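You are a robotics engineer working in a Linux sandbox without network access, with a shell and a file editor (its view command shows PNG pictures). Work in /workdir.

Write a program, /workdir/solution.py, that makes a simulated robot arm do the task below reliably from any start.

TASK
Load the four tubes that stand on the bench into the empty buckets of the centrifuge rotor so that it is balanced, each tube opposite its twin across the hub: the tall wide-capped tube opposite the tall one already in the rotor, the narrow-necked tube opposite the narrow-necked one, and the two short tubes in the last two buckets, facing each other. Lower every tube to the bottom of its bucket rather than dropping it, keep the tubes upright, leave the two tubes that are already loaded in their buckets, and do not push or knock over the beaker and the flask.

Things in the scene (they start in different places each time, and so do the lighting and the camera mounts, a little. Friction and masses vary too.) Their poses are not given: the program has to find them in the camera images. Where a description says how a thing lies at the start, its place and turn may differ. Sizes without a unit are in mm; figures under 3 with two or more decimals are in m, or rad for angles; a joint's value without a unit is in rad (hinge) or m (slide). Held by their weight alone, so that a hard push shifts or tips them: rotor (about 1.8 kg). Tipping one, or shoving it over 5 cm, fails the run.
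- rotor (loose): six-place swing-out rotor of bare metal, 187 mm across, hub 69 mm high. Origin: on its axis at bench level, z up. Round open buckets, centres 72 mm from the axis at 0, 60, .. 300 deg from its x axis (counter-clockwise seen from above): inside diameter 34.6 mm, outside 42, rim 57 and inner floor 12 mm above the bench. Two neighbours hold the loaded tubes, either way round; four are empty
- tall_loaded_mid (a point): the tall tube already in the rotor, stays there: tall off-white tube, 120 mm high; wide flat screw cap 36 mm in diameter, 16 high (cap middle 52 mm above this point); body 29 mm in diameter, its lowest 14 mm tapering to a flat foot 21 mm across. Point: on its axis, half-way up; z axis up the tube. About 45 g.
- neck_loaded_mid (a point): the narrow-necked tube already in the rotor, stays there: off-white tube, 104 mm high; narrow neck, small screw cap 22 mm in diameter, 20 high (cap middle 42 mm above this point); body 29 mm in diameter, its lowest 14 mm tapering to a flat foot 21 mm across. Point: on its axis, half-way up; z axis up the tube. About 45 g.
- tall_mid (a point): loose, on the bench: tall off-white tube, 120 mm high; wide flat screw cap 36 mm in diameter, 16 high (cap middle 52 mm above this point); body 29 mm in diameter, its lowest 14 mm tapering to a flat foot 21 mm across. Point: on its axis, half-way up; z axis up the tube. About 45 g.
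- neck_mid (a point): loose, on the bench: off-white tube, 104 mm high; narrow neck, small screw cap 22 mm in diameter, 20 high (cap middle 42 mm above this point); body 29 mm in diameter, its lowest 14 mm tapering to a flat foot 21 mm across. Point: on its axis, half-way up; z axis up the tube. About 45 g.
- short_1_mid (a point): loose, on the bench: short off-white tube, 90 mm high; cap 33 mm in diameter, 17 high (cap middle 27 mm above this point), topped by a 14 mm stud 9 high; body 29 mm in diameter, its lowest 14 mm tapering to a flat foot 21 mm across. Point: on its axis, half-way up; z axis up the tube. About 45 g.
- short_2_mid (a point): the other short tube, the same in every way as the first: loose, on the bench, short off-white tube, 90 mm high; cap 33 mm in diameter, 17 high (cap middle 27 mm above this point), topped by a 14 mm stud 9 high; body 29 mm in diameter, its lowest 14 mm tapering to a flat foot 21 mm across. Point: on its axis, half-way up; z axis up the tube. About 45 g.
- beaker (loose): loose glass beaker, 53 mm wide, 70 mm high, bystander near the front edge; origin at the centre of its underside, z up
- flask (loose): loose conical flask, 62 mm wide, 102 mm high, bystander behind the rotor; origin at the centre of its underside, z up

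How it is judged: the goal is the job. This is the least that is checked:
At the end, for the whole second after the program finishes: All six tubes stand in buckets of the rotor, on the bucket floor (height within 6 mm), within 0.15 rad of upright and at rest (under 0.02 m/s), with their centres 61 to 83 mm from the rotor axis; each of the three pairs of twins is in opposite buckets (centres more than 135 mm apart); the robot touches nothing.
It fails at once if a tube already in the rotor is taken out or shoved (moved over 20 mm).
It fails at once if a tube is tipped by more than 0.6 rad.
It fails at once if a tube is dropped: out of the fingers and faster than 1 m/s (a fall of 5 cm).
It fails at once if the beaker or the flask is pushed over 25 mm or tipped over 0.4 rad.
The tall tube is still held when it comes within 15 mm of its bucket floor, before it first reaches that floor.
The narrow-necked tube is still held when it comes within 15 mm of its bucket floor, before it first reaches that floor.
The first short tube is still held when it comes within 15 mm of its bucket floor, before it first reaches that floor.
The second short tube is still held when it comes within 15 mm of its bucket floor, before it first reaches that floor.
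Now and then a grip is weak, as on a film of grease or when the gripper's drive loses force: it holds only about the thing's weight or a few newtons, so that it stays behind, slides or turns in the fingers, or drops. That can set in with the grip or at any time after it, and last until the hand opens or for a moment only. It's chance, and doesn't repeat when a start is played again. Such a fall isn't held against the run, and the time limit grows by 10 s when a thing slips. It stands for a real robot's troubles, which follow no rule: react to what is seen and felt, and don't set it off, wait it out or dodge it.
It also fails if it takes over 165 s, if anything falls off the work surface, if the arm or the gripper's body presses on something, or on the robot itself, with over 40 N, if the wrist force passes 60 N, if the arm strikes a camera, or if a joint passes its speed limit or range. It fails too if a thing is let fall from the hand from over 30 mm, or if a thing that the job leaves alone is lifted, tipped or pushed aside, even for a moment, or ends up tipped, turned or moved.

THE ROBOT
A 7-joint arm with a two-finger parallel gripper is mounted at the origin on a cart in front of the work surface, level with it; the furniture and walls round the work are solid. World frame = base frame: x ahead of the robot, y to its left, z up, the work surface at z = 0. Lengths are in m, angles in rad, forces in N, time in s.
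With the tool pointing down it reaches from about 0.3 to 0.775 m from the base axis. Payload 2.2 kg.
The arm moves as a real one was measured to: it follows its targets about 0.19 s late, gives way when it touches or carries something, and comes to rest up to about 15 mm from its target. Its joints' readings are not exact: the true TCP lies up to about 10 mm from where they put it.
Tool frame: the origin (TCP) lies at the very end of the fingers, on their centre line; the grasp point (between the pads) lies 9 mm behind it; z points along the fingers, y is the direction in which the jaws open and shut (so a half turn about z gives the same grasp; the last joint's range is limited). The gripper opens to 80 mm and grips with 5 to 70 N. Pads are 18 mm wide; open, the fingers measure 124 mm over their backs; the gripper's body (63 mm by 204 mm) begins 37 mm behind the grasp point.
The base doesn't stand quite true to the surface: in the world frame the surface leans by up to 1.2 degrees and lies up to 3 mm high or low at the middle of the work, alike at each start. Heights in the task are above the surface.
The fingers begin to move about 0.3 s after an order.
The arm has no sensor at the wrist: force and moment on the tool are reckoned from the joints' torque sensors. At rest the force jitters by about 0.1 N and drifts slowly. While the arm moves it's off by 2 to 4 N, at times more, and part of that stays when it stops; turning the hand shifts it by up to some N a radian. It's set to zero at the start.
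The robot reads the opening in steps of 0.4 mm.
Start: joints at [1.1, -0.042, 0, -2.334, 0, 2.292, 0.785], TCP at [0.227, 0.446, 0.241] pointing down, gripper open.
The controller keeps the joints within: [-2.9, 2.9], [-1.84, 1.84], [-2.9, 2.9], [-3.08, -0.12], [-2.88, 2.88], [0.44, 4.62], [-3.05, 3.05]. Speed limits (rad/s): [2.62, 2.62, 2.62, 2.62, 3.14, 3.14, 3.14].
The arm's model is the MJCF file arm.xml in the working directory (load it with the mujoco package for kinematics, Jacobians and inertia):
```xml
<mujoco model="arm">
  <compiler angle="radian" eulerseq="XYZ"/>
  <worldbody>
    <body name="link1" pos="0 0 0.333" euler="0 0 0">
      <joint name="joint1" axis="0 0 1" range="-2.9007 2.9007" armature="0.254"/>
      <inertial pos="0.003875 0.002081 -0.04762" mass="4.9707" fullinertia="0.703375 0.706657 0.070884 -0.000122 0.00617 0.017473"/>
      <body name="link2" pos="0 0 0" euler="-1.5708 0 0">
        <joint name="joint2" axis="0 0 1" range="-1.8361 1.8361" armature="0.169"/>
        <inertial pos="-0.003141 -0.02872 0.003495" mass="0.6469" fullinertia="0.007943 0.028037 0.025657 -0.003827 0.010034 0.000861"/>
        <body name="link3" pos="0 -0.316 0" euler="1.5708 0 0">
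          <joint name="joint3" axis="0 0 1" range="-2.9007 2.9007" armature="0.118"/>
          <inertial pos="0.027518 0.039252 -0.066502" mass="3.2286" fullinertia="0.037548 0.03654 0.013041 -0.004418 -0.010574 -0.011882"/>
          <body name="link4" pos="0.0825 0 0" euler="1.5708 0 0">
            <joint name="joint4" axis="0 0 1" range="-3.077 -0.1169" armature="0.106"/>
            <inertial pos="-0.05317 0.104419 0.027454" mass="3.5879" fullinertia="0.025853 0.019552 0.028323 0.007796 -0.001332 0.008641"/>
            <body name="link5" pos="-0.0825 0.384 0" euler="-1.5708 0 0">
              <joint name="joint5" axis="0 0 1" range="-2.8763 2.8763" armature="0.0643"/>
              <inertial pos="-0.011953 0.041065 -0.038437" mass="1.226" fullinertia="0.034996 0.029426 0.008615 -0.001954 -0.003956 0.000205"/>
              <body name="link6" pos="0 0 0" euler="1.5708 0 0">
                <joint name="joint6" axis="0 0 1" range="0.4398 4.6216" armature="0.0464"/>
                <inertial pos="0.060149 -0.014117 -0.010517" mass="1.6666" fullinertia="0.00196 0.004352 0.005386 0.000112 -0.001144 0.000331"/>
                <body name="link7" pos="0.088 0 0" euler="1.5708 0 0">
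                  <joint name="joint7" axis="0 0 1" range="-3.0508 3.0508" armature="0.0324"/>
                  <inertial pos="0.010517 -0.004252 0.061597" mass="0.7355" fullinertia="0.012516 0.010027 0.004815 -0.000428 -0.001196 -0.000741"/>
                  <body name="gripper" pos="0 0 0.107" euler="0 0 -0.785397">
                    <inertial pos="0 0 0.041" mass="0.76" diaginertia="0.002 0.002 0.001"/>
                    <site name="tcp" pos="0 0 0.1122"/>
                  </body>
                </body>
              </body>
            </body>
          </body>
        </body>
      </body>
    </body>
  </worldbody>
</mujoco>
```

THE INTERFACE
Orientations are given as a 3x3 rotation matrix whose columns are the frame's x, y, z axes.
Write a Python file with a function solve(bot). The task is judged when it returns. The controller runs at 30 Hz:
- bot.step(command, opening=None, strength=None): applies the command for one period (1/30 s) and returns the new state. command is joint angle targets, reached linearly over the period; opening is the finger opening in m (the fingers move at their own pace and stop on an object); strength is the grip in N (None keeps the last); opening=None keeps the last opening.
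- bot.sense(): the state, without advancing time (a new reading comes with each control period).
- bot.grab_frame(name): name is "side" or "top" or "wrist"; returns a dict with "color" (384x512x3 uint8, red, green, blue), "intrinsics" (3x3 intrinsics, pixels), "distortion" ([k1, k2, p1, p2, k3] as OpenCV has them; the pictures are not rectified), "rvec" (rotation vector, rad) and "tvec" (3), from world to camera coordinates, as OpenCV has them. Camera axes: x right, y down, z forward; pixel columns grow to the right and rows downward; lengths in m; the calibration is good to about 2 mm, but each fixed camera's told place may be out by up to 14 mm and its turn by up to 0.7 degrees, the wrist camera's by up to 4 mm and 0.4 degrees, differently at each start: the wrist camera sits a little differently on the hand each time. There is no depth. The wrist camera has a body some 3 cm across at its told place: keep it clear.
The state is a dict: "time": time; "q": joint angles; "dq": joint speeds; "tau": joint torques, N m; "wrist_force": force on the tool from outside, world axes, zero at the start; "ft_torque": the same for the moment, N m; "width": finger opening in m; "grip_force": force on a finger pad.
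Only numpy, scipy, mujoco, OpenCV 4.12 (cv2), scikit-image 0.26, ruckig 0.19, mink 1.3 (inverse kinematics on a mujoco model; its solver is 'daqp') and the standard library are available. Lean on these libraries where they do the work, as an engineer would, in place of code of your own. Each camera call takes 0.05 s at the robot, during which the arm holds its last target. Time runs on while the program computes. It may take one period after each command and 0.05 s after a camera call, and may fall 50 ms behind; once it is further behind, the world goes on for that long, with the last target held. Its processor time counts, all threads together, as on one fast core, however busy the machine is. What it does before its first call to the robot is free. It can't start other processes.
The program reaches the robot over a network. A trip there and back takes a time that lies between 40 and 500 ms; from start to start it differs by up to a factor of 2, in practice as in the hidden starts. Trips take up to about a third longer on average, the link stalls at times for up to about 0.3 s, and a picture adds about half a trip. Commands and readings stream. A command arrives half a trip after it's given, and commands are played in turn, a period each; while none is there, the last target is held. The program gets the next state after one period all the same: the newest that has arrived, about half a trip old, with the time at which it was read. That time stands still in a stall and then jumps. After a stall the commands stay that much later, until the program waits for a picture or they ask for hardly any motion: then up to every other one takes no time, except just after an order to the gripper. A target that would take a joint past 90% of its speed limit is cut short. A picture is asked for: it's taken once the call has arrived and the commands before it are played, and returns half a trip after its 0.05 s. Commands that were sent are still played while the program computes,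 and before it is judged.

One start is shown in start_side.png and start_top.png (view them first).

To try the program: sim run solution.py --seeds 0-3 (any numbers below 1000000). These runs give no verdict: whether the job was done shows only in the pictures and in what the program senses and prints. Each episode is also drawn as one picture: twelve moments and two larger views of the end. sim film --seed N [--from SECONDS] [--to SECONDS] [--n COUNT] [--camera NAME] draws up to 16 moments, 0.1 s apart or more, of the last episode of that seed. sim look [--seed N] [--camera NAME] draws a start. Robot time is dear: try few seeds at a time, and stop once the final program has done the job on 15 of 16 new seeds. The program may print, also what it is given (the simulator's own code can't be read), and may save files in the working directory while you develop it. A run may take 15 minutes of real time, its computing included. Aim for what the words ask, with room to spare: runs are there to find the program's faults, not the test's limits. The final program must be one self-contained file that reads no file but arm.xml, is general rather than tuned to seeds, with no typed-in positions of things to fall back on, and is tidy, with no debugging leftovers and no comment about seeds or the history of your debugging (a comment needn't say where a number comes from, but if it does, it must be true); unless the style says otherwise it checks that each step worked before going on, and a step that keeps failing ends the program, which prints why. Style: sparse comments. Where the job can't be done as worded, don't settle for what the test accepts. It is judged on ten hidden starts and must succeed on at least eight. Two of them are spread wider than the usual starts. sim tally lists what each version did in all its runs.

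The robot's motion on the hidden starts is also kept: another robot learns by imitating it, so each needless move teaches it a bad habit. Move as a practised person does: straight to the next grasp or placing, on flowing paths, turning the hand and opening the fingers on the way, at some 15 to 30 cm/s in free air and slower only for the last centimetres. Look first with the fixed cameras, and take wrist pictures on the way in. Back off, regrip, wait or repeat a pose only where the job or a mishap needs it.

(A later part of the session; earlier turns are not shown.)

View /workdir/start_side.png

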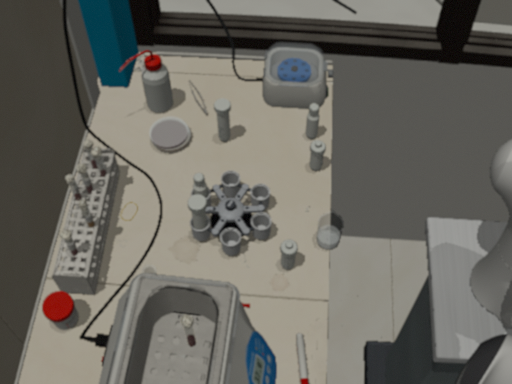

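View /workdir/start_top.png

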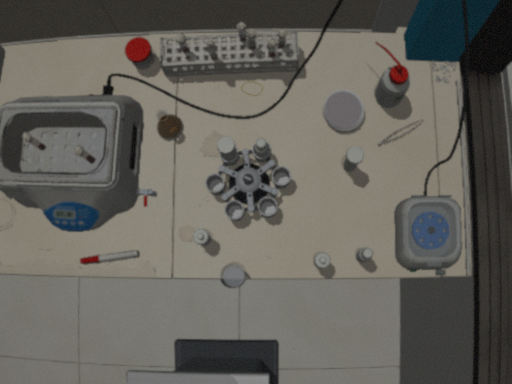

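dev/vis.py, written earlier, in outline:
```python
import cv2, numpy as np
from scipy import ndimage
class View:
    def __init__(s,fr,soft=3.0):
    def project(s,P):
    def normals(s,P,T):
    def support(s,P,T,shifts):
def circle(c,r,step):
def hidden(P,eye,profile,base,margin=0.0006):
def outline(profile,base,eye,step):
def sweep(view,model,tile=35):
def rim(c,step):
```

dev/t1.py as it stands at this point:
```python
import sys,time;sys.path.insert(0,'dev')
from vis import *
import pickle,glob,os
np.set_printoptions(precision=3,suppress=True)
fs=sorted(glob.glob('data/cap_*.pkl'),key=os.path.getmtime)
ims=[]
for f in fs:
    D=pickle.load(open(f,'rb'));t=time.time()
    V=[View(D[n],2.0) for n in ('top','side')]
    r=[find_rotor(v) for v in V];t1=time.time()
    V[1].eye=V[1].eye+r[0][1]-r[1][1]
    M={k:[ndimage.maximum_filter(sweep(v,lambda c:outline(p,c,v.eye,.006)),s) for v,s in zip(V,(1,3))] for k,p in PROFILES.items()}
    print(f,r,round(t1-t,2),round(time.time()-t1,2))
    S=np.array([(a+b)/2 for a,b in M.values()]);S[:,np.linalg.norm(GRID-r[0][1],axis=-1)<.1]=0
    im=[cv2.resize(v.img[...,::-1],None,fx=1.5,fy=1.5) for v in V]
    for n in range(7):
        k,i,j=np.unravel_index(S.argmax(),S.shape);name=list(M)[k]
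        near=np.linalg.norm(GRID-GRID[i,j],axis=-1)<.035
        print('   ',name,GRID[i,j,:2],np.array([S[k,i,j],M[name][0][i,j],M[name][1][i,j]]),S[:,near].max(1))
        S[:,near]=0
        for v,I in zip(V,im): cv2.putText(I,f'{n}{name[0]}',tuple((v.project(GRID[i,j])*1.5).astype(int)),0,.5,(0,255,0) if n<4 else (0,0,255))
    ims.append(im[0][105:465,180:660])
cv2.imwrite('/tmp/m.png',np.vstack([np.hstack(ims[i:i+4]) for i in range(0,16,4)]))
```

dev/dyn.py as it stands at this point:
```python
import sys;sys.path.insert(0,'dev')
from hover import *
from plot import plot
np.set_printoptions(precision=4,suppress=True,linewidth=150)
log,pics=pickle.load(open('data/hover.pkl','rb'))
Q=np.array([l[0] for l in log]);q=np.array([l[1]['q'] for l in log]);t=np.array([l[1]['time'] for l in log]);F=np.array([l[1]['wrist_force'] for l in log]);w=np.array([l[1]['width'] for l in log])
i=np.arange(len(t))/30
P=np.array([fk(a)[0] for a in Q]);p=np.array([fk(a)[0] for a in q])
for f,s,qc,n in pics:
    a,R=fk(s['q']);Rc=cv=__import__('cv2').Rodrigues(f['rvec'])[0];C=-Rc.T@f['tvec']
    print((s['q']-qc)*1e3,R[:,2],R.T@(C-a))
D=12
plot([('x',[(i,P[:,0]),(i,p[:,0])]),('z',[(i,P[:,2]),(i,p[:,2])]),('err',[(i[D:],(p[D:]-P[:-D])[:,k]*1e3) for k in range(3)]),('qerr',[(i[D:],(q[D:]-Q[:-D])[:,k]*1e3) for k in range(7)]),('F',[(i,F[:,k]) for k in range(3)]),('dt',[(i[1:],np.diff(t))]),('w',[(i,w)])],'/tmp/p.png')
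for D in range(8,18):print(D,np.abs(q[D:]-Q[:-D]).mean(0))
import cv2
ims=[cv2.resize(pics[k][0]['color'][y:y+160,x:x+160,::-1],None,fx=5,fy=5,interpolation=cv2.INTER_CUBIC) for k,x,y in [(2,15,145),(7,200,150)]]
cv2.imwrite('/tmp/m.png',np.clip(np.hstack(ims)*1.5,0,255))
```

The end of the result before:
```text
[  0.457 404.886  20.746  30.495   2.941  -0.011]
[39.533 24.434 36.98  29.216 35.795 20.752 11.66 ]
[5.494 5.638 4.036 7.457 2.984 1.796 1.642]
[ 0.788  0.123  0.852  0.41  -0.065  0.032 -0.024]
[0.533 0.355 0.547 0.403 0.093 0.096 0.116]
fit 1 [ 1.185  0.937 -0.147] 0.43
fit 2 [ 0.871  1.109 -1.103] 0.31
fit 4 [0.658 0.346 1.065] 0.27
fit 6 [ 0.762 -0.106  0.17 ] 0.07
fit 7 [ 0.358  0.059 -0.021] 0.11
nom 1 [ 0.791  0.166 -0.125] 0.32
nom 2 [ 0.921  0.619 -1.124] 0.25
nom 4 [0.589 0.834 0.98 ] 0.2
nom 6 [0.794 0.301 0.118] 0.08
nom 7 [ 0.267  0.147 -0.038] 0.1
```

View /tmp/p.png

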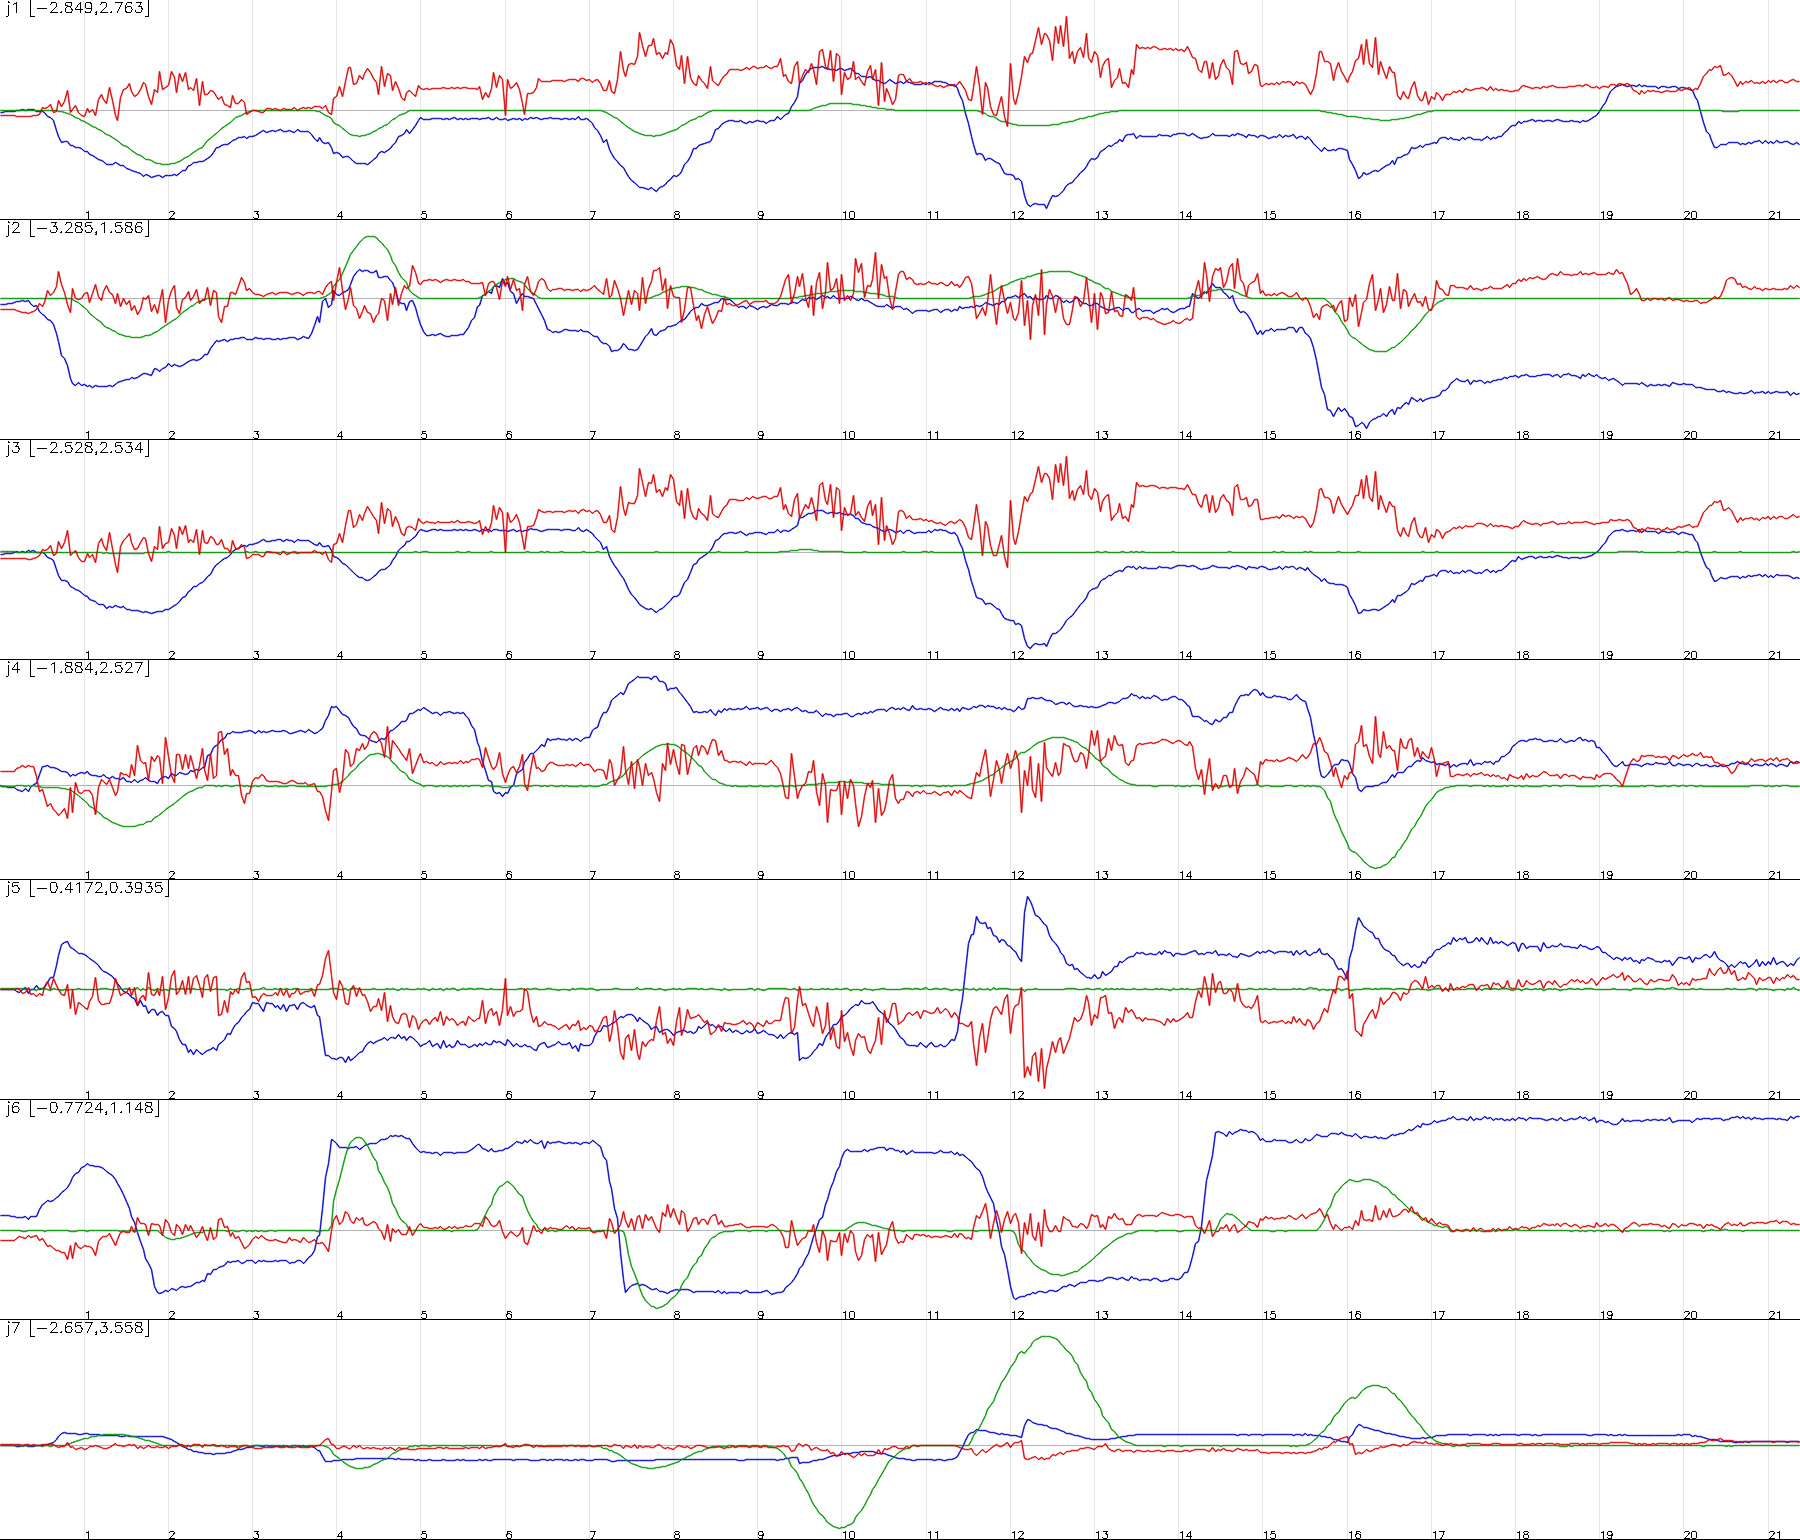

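```bash
cd /workdir; for g in osmesa egl; do MUJOCO_GL=$g python -c "
import mujoco
m=mujoco.MjModel.from_xml_path('arm.xml');r=mujoco.Renderer(m,100,100);print('ok')" 2>&1 | tail -1; done
cat > dev/vis.py <<'E'
import cv2, numpy as np
from collections import namedtuple
from scipy import ndimage
from scipy.spatial.transform import Rotation
MM=1e-3
UP=np.array([0,0,1.])
FOOT=[(10.5,0),(14.5,14)]
PROFILES={
 'tall':np.array(FOOT+[(14.5,104),(18,104),(18,119)])*MM,
 'neck':np.array(FOOT+[(14.5,70),(9,80),(9,84),(11,84),(11,103)])*MM,
 'short':np.array(FOOT+[(14.5,64),(16.5,64),(16.5,80),(7,80),(7,89)])*MM}
Edges=namedtuple('Edges','points tangents polarity')
def join(parts): return Edges(*map(np.concatenate,zip(*parts)))
def keep(e,m): return Edges(*(a[m] for a in e))
class View:
    def __init__(s,fr,soft=2.0,pol=1.0):
        s.pol=pol
        s.img=fr['color'];s.K=fr['intrinsics'];s.k1=fr['distortion'][0]
        s.R=cv2.Rodrigues(np.asarray(fr['rvec'],float))[0];s.eye=-s.R.T@np.ravel(fr['tvec'])
        im=cv2.GaussianBlur(s.img.astype(np.float32),(0,0),0.6)
        gx,gy=cv2.Scharr(im,-1,1,0,scale=1/32),cv2.Scharr(im,-1,0,1,scale=1/32)
        one=np.ones((1,3),np.float32)/3
        xx,yy,xy,x,y=[cv2.transform(a,one) for a in (gx*gx,gy*gy,gx*gy,gx,gy)]
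        e=xx+yy
        s.tensor=cv2.merge([xx,xy,yy])
        den=0.5*e+0.5*np.sqrt(e*cv2.GaussianBlur(e,(0,0),2.0))+soft**2
        s.field=cv2.merge([(xx-yy)/den,2*xy/den,x/np.sqrt(den),y/np.sqrt(den)])
    def project(s,P):
        c=(P-s.eye)@s.R.T
        n=c[...,:2]/c[...,2:]
        n=n*(1+s.k1*np.minimum((n*n).sum(-1,keepdims=True),1.0))
        return n*s.K[0,0]+s.K[:2,2]
    def normals(s,e):
        t=s.project(e.points+1e-4*e.tangents)-s.project(e.points)
        t/=np.linalg.norm(t,axis=-1,keepdims=True)+1e-12
        return np.stack([t[...,1],-t[...,0]],-1)
    def support(s,e,shifts=np.zeros((1,3))):
        n=s.normals(e)
        w=np.c_[n[:,0]**2-n[:,1]**2,2*n[:,0]*n[:,1],s.pol*e.polarity[:,None]*n].astype(np.float32)
        uv=s.project(e.points[None]+shifts[:,None]).astype(np.float32)
        return cv2.remap(s.field,uv,None,cv2.INTER_LINEAR).reshape(len(shifts),-1)@w.ravel()/len(n)
    def offsets(s,e,reach):
        uv,n=s.project(e.points),s.normals(e)
        r=np.arange(-reach-1,reach+1.1,1.0)
        t=cv2.remap(s.tensor,(uv[:,None]+r[:,None]*n[:,None]).astype(np.float32),None,cv2.INTER_LINEAR)
        along=np.einsum('prk,pk->pr',t,np.c_[n[:,0]**2,2*n[:,0]*n[:,1],n[:,1]**2])
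        g=np.sqrt(np.maximum(along,0))
        a,b,c=g[:,:-2],g[:,1:-1],g[:,2:]
        q=(b>=a)&(b>c)
        cos2=(along/(t[...,0]+t[...,2]+1e-6))[:,1:-1]
        val=q*cos2**3*b*b/(b*b+2.0**2)
        i=np.argmax(val*np.exp(-.5*(r[1:-1]/reach)**2)*(b+1e-3)**.2,1);k=np.arange(len(i))
        off=r[1:-1][i]+.5*(a-c)[k,i]/np.minimum((a-2*b+c)[k,i],-1e-6)*q[k,i]
        return uv,n,off,val[k,i]
    def fit(s,model,x0,sigma,reaches=(5,3,2,2)):
        x0=np.array(x0,float);x=x0.copy();sigma=np.array(sigma,float)
        for reach in reaches:
            e=model(x);uv,n,off,w=s.offsets(e,reach)
            arm=e.points-x[:3];J=[]
            for k in range(len(x)):
                d=np.eye(3)[k] if k<3 else np.cross(np.eye(3)[k-3],arm)
                J.append(((s.project(e.points+1e-5*d)-uv)*n).sum(1)/1e-5)
            J=np.array(J).T;dx=np.zeros(len(x))
            for _ in range(4):
                W=w/(1+((off-J@dx)/(0.35*reach))**2)**2/4
                dx=np.linalg.solve(J.T@(W[:,None]*J)+np.diag(sigma**-2),J.T@(W*off)+(x0-x)/sigma**2)
            x+=dx
        return x,np.mean((w>.25)&(np.abs(off-J@dx)<1.2))
def circle(z,r,step,pol=0.):
    a=np.linspace(0,2*np.pi,max(8,int(2*np.pi*r/step)),endpoint=False)
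    u=np.c_[np.cos(a),np.sin(a),0*a]
    return Edges(z*UP+r*u,np.c_[-u[:,1],u[:,0],0*a],np.full(len(a),pol))
def hidden(P,eye,profile,margin=0.0002):
    out=np.zeros(len(P),bool)
    d=eye-P;d=d[:,:2]/d[:,2:]
    for (r0,z0),(r1,z1) in zip(profile[:-1],profile[1:]):
        if z1>z0:
            lo,hi=np.maximum(z0-P[:,2],0),z1-P[:,2]
            for h in (np.clip(-(P[:,:2]*d).sum(1)/((d*d).sum(1)+1e-12),lo,hi),hi):
                r=r0+(r1-r0)*(h+P[:,2]-z0)/(z1-z0)
                out|=(hi>1e-4)&(np.linalg.norm(P[:,:2]+d*h[:,None],axis=1)<r-margin)
    return out
def outline(profile,pose,eye,step):
    R=Rotation.from_rotvec(pose[3:]).as_matrix() if len(pose)>3 else np.eye(3)
    v=(eye-pose[:3])@R;az=np.arctan2(v[1],v[0]);parts=[]
    rs=np.r_[0,profile[:,0],0]
    for i,(r,z) in enumerate(profile):
        if r<max(rs[i],rs[i+2]) and i>0 and rs[i]<=r and rs[i+2]>r: continue
        c=circle(z,r,step)
        front=c.points[:,:2]@(v[:2]-c.points[:,:2]).T
        front=np.diag(front)>0
        if rs[i+2]<r: c.polarity[:]=np.where(front,1,.3)
        elif rs[i]<r and i<2:
            c.polarity[:]=-.5
            if i==1 and r>0:
                slope=(r-rs[i])/(z-profile[0,1])
                c=keep(c,(c.points[:,:2]*(v[:2]-c.points[:,:2])).sum(1)/r<slope*(v[2]-z))
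            if i==0:
                slope=(rs[2]-r)/(profile[1,1]-z)
                c=keep(c,(c.points[:,:2]*(v[:2]-c.points[:,:2])).sum(1)/r>slope*(v[2]-z))
        else: continue
        parts.append(c)
    for (r0,z0),(r1,z1) in zip(profile[:-1],profile[1:]):
        if z1>z0:
            c=(r0+(r1-r0)/(z1-z0)*(v[2]-z0))/np.hypot(*v[:2])
            if abs(c)<1:
                for sg in (1,-1):
                    a=az+sg*np.arccos(c)
                    A,B=[np.array([r*np.cos(a),r*np.sin(a),z]) for r,z in ((r0,z0),(r1,z1))]
                    e=(v-A)/np.linalg.norm(v-A);n=int(round(np.linalg.norm(np.cross(B-A,e))/step))
                    parts.append(Edges(A+(np.arange(n)[:,None]+.5)/max(n,1)*(B-A),np.tile(sg*(B-A)/np.linalg.norm(B-A),(n,1)),np.full(n,-.5)))
    e=join(parts);e=keep(e,~hidden(e.points,v,profile))
    return Edges(e.points@R.T+pose[:3],e.tangents@R.T,e.polarity)
def rims(pose,step,which=range(6)):
    R=Rotation.from_rotvec([pose[3],pose[4],0]).as_matrix()
    e=join([circle(.057,.0212,step,1.),circle(.057,.0175,step,-1.)])
    e=join([Edges(e.points+.072*np.array([np.cos(a),np.sin(a),0]),*e[1:]) for a in pose[5]+np.pi/3*np.array(which)])
    return Edges(e.points@R.T+pose[:3],e.tangents@R.T,e.polarity)
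STEP=0.003
GX,GY=np.arange(.33,.75,STEP),np.arange(-.48,.15,STEP)
GRID=np.stack(np.meshgrid(GX,GY,[0.],indexing='ij'),-1)[:,:,0]
def sweep(view,model,tile=35):
    out=np.zeros(GRID.shape[:2],np.float32)
    for i in range(0,len(GX),tile):
        for j in range(0,len(GY),tile):
            g=GRID[i:i+tile,j:j+tile];c=g.mean((0,1))
            out[i:i+tile,j:j+tile]=view.support(model(c),(g-c).reshape(-1,3)).reshape(g.shape[:2])
    return out
def find_rotor(view):
    e=join([circle(.057,.0215,.008,.5),circle(.057,.0168,.008,-.5)])
    m=sweep(view,lambda c:Edges(e.points+c,*e[1:]));best=(-9,)
    for th in np.radians(np.arange(0,60,2)):
        tot=0
        for k in range(6):
            a=th+k*np.pi/3
            tot=tot+cv2.warpAffine(m,np.array([[1,0,-.072*np.sin(a)/STEP],[0,1,-.072*np.cos(a)/STEP]]),m.shape[::-1])
        i=np.unravel_index(tot.argmax(),tot.shape)
        if tot[i]/6>best[0]:best=(tot[i]/6,GRID[i],th)
    return best
def draw(view,es,k=3,gain=1.4):
    I=np.clip(cv2.resize(view.img[...,::-1],None,fx=k,fy=k,interpolation=cv2.INTER_CUBIC)*gain,0,255).astype(np.uint8)
    for e in es:
        for u,n,p in zip((view.project(e.points)+.5)*k-.5,view.normals(e),e.polarity):
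            cv2.circle(I,tuple((u*8).astype(int)),8,(0,255,0),-1,cv2.LINE_AA,3)
            cv2.line(I,tuple(u.astype(int)),tuple((u+n*p*6).astype(int)),(0,0,255))
    return I
E
cat > dev/t2.py <<'E'
import sys,time;sys.path.insert(0,'dev')
from vis import *
import pickle
np.set_printoptions(precision=4,suppress=True)
log,pics=pickle.load(open('data/hover.pkl','rb'))
g=np.stack(np.meshgrid(*[np.arange(-.036,.037,.0015)]*2,[0]),-1).reshape(-1,3)
out=[]
for k,name,p in [(1,'neck',(.459,.024)),(2,'neck',(.459,.024)),(5,'short',(.6,-.381)),(6,'short',(.6,-.381)),(7,'short',(.408,-.261)),(7,'tall',(.489,-.354))]:
    t=time.time();v=View(pics[k][0],1.5,.5);x=np.r_[p,0];pr=PROFILES[name]
    for it in range(2):
        s=v.support(outline(pr,x,v.eye,.003),g);x=x+g[s.argmax()]
    x,q=v.fit(lambda x:outline(pr,x,v.eye,.0015),x,[.01,.01,.01],(6,4,3,2,2));e=outline(pr,x,v.eye,.002)
    print(name,x,q,s.max(),v.support(e),time.time()-t)
    I=draw(v,[e],4);c=(v.project(e.points).mean(0)*4).astype(int)
    out.append(cv2.getRectSubPix(I,(640,640),tuple(map(float,c))))
for k in (3,4):
    v=View(pics[k][0],1.5,.5);x=np.r_[.567,-.189,0,0,0,.593]
    s=v.support(rims(x,.006),g);x[:3]+=g[s.argmax()]
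    x,q=v.fit(lambda x:rims(x,.003),x,[.01,.01,.01,.02,.02,.05],(6,4,3,2,2));print(x,q);e=rims(x,.004)
    I=draw(v,[e],3);out.append(cv2.getRectSubPix(I,(960,640),tuple(map(float,v.project(x[:3]+.057*UP)*3))))
cv2.imwrite('/tmp/m.png',np.vstack([np.hstack(out[:3]),np.hstack(out[3:6]),np.hstack(out[6:])]))
E
python dev/t2.py
```

View /tmp/m.png

```text
AttributeError: 'NoneType' object has no attribute 'glGetError'
AttributeError: 'NoneType' object has no attribute 'eglQueryString'
neck [0.4509 0.0266 0.0041] 0.567741935483871 0.6998905 [0.7664] 0.11850857734680176
neck [0.4508 0.0272 0.0028] 0.5802469135802469 0.70226985 [0.7913] 0.0833134651184082
short [ 0.5831 -0.391   0.0009] 0.7241379310344828 0.7006347 [0.7954] 0.06367969512939453
short [ 0.5845 -0.3912  0.0038] 0.6040268456375839 0.6553112 [0.6709] 0.06760954856872559
short [ 0.3959 -0.2655  0.0008] 0.6459627329192547 0.80533135 [0.7394] 0.0663292407989502
tall [ 0.4796 -0.3568  0.0007] 0.6026490066225165 0.813773 [0.8438] 0.0633084774017334
[ 0.5521 -0.2016 -0.     -0.0092  0.0037  0.5774] 0.46458333333333335
[ 0.5569 -0.204   0.0011 -0.0038 -0.0025  0.5779] 0.5708333333333333
```

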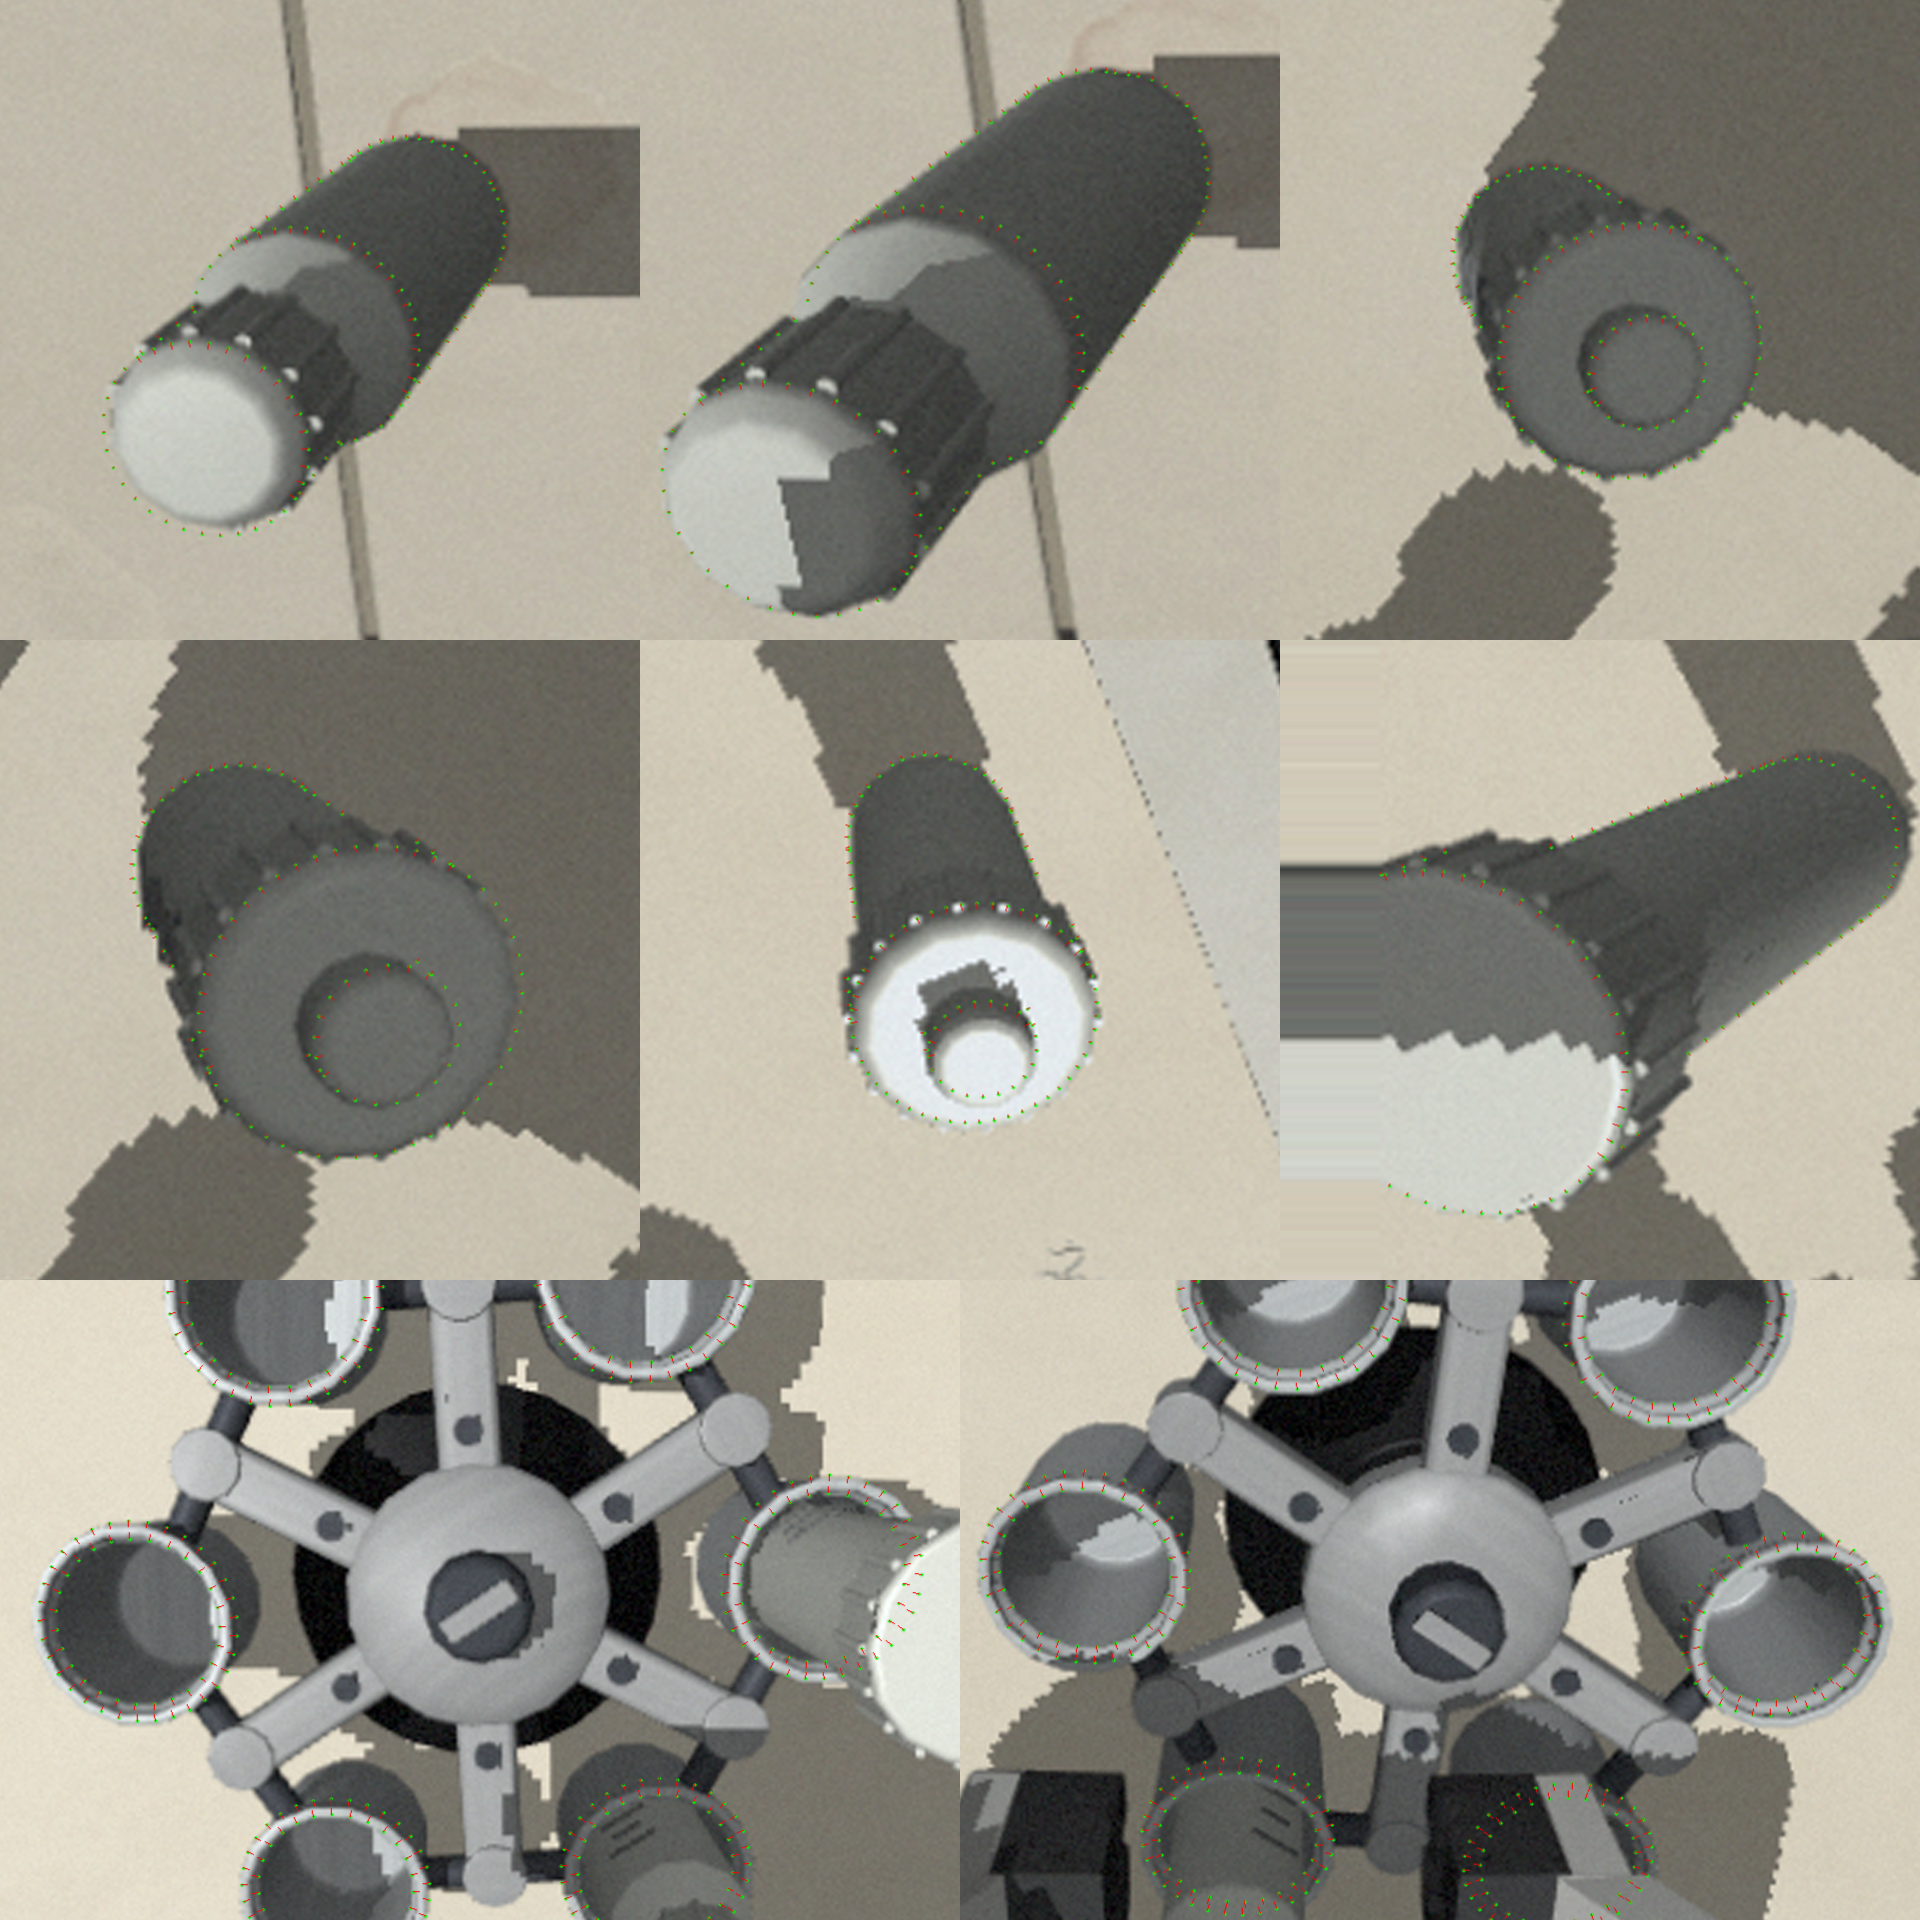

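```bash
cd /workdir; sed -i 's/(14.5,70),(9,80)/(14.5,72),(9,81)/' dev/vis.py; cat > dev/t1.py <<'E'
import sys,time,itertools;sys.path.insert(0,'dev')
from vis import *
import pickle,glob,os
np.set_printoptions(precision=2,suppress=True,linewidth=170)
fs=sorted(glob.glob('data/cap_*.pkl'),key=os.path.getmtime)
pol,soft=map(float,sys.argv[1:3])
ims=[]
for f in fs:
    D=pickle.load(open(f,'rb'));t=time.time()
    V=[View(D[n],soft,pol) for n in ('top','side')]
    r=[find_rotor(v) for v in V]
    r=[v.fit(lambda x:rims(x,.005),np.r_[a[1],0,0,a[2]],[.01,.01,1e-4,1e-4,1e-4,.05],(2,2))[0] for v,a in zip(V,r)]
    V[1].eye=V[1].eye+r[0][:3]-r[1][:3]
    M={k:[ndimage.maximum_filter(sweep(v,lambda c:outline(p,c,v.eye,.005)),s) for v,s in zip(V,(1,3))] for k,p in PROFILES.items()}
    S=np.array([(a+b)/2 for a,b in M.values()]);S[:,np.linalg.norm(GRID-r[0][:3],axis=-1)<.1]=0
    row=[];txt=''
    for n in range(5):
        k,i,j=np.unravel_index(S.argmax(),S.shape);name=list(M)[k]
        near=np.linalg.norm(GRID-GRID[i,j],axis=-1)<.045
        txt+=f' {name[0]}{S[:,near].max(1)}'
        S[:,near]=0
        c=[cv2.resize(cv2.getRectSubPix(v.img,(32,56),tuple(map(float,v.project(GRID[i,j]+.05*UP))))[...,::-1],None,fx=3,fy=3,interpolation=cv2.INTER_CUBIC) for v in V]
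        c=np.clip(np.hstack(c)*1.3,0,255).astype(np.uint8);cv2.putText(c,name,(0,12),0,.5,(0,255,0) if n<4 else (0,0,255));row.append(c)
    print(f[9:15],txt)
    ims.append(np.hstack(row))
cv2.imwrite('/tmp/m.png',np.vstack([np.hstack(ims[i:i+2]) for i in range(0,16,2)]))
v=V[1];cv2.imwrite('/tmp/p.png',np.hstack([draw(v,[outline(p,np.array([.5,-.1*i,0]),v.eye,.003) for i,p in enumerate(PROFILES.values())],8)[800:2400,1800:2400]]))
E
python dev/t1.py 1 3
```

View /tmp/m.png

View /tmp/p.png

```text
9d26aa  t[1.13 0.6  0.5 ] n[0.68 0.8  0.69] s[0.51 0.63 0.68] s[0.49 0.49 0.5 ] t[0.46 0.43 0.37]
2c7b48  t[1.   0.61 0.56] s[0.76 0.88 0.88] s[0.67 0.79 0.84] n[0.53 0.8  0.67] t[0.55 0.47 0.39]
f50aa3  t[1.   0.75 0.69] n[0.69 0.93 0.84] s[0.76 0.77 0.81] n[0.63 0.79 0.74] t[0.6  0.4  0.34]
56d485  t[1.3  0.76 0.74] s[0.62 0.81 0.91] s[0.57 0.73 0.86] n[0.51 0.77 0.64] t[0.61 0.32 0.28]
f61bf5  t[1.08 0.71 0.62] n[0.71 0.88 0.76] s[0.74 0.8  0.84] n[0.61 0.82 0.77] s[0.4  0.47 0.49]
4e9500  n[0.67 0.96 0.78] n[0.75 0.78 0.78] s[0.71 0.75 0.76] t[0.66 0.46 0.4 ] t[0.49 0.36 0.3 ]
5fe789  t[0.99 0.72 0.51] n[0.64 0.84 0.72] s[0.69 0.7  0.83] s[0.54 0.57 0.59] s[0.35 0.42 0.45]
ead18d  t[1.04 0.68 0.62] s[0.68 0.66 0.87] n[0.79 0.86 0.7 ] n[0.63 0.79 0.78] s[0.33 0.43 0.45]
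c2a3be  t[1.12 0.68 0.69] n[0.68 0.92 0.82] n[0.74 0.86 0.85] s[0.51 0.74 0.76] s[0.27 0.37 0.48]
9c71ba  t[1.01 0.72 0.6 ] s[0.6  0.75 0.76] s[0.61 0.69 0.73] n[0.46 0.68 0.54] t[0.54 0.37 0.34]
1402e0  t[1.04 0.66 0.53] n[0.65 0.84 0.66] n[0.58 0.84 0.76] s[0.58 0.71 0.73] s[0.19 0.32 0.43]
0e6ebc  t[0.92 0.52 0.49] s[0.55 0.56 0.86] s[0.57 0.62 0.75] n[0.42 0.7  0.56] t[0.54 0.41 0.34]
169f39  t[1.05 0.7  0.52] n[0.64 0.87 0.74] s[0.64 0.74 0.85] n[0.6  0.75 0.7 ] t[0.54 0.33 0.3 ]
9904ef  t[1.11 0.67 0.67] n[0.64 0.87 0.83] s[0.66 0.8  0.84] n[0.61 0.83 0.71] s[0.19 0.34 0.42]
63c27e  t[1.01 0.53 0.6 ] n[0.7  0.88 0.85] n[0.57 0.88 0.64] s[0.52 0.76 0.81] t[0.55 0.38 0.33]
d9e418  n[0.7  0.99 0.77] t[0.87 0.71 0.57] s[0.7  0.76 0.8 ] s[0.73 0.76 0.78] t[0.5  0.35 0.31]
```

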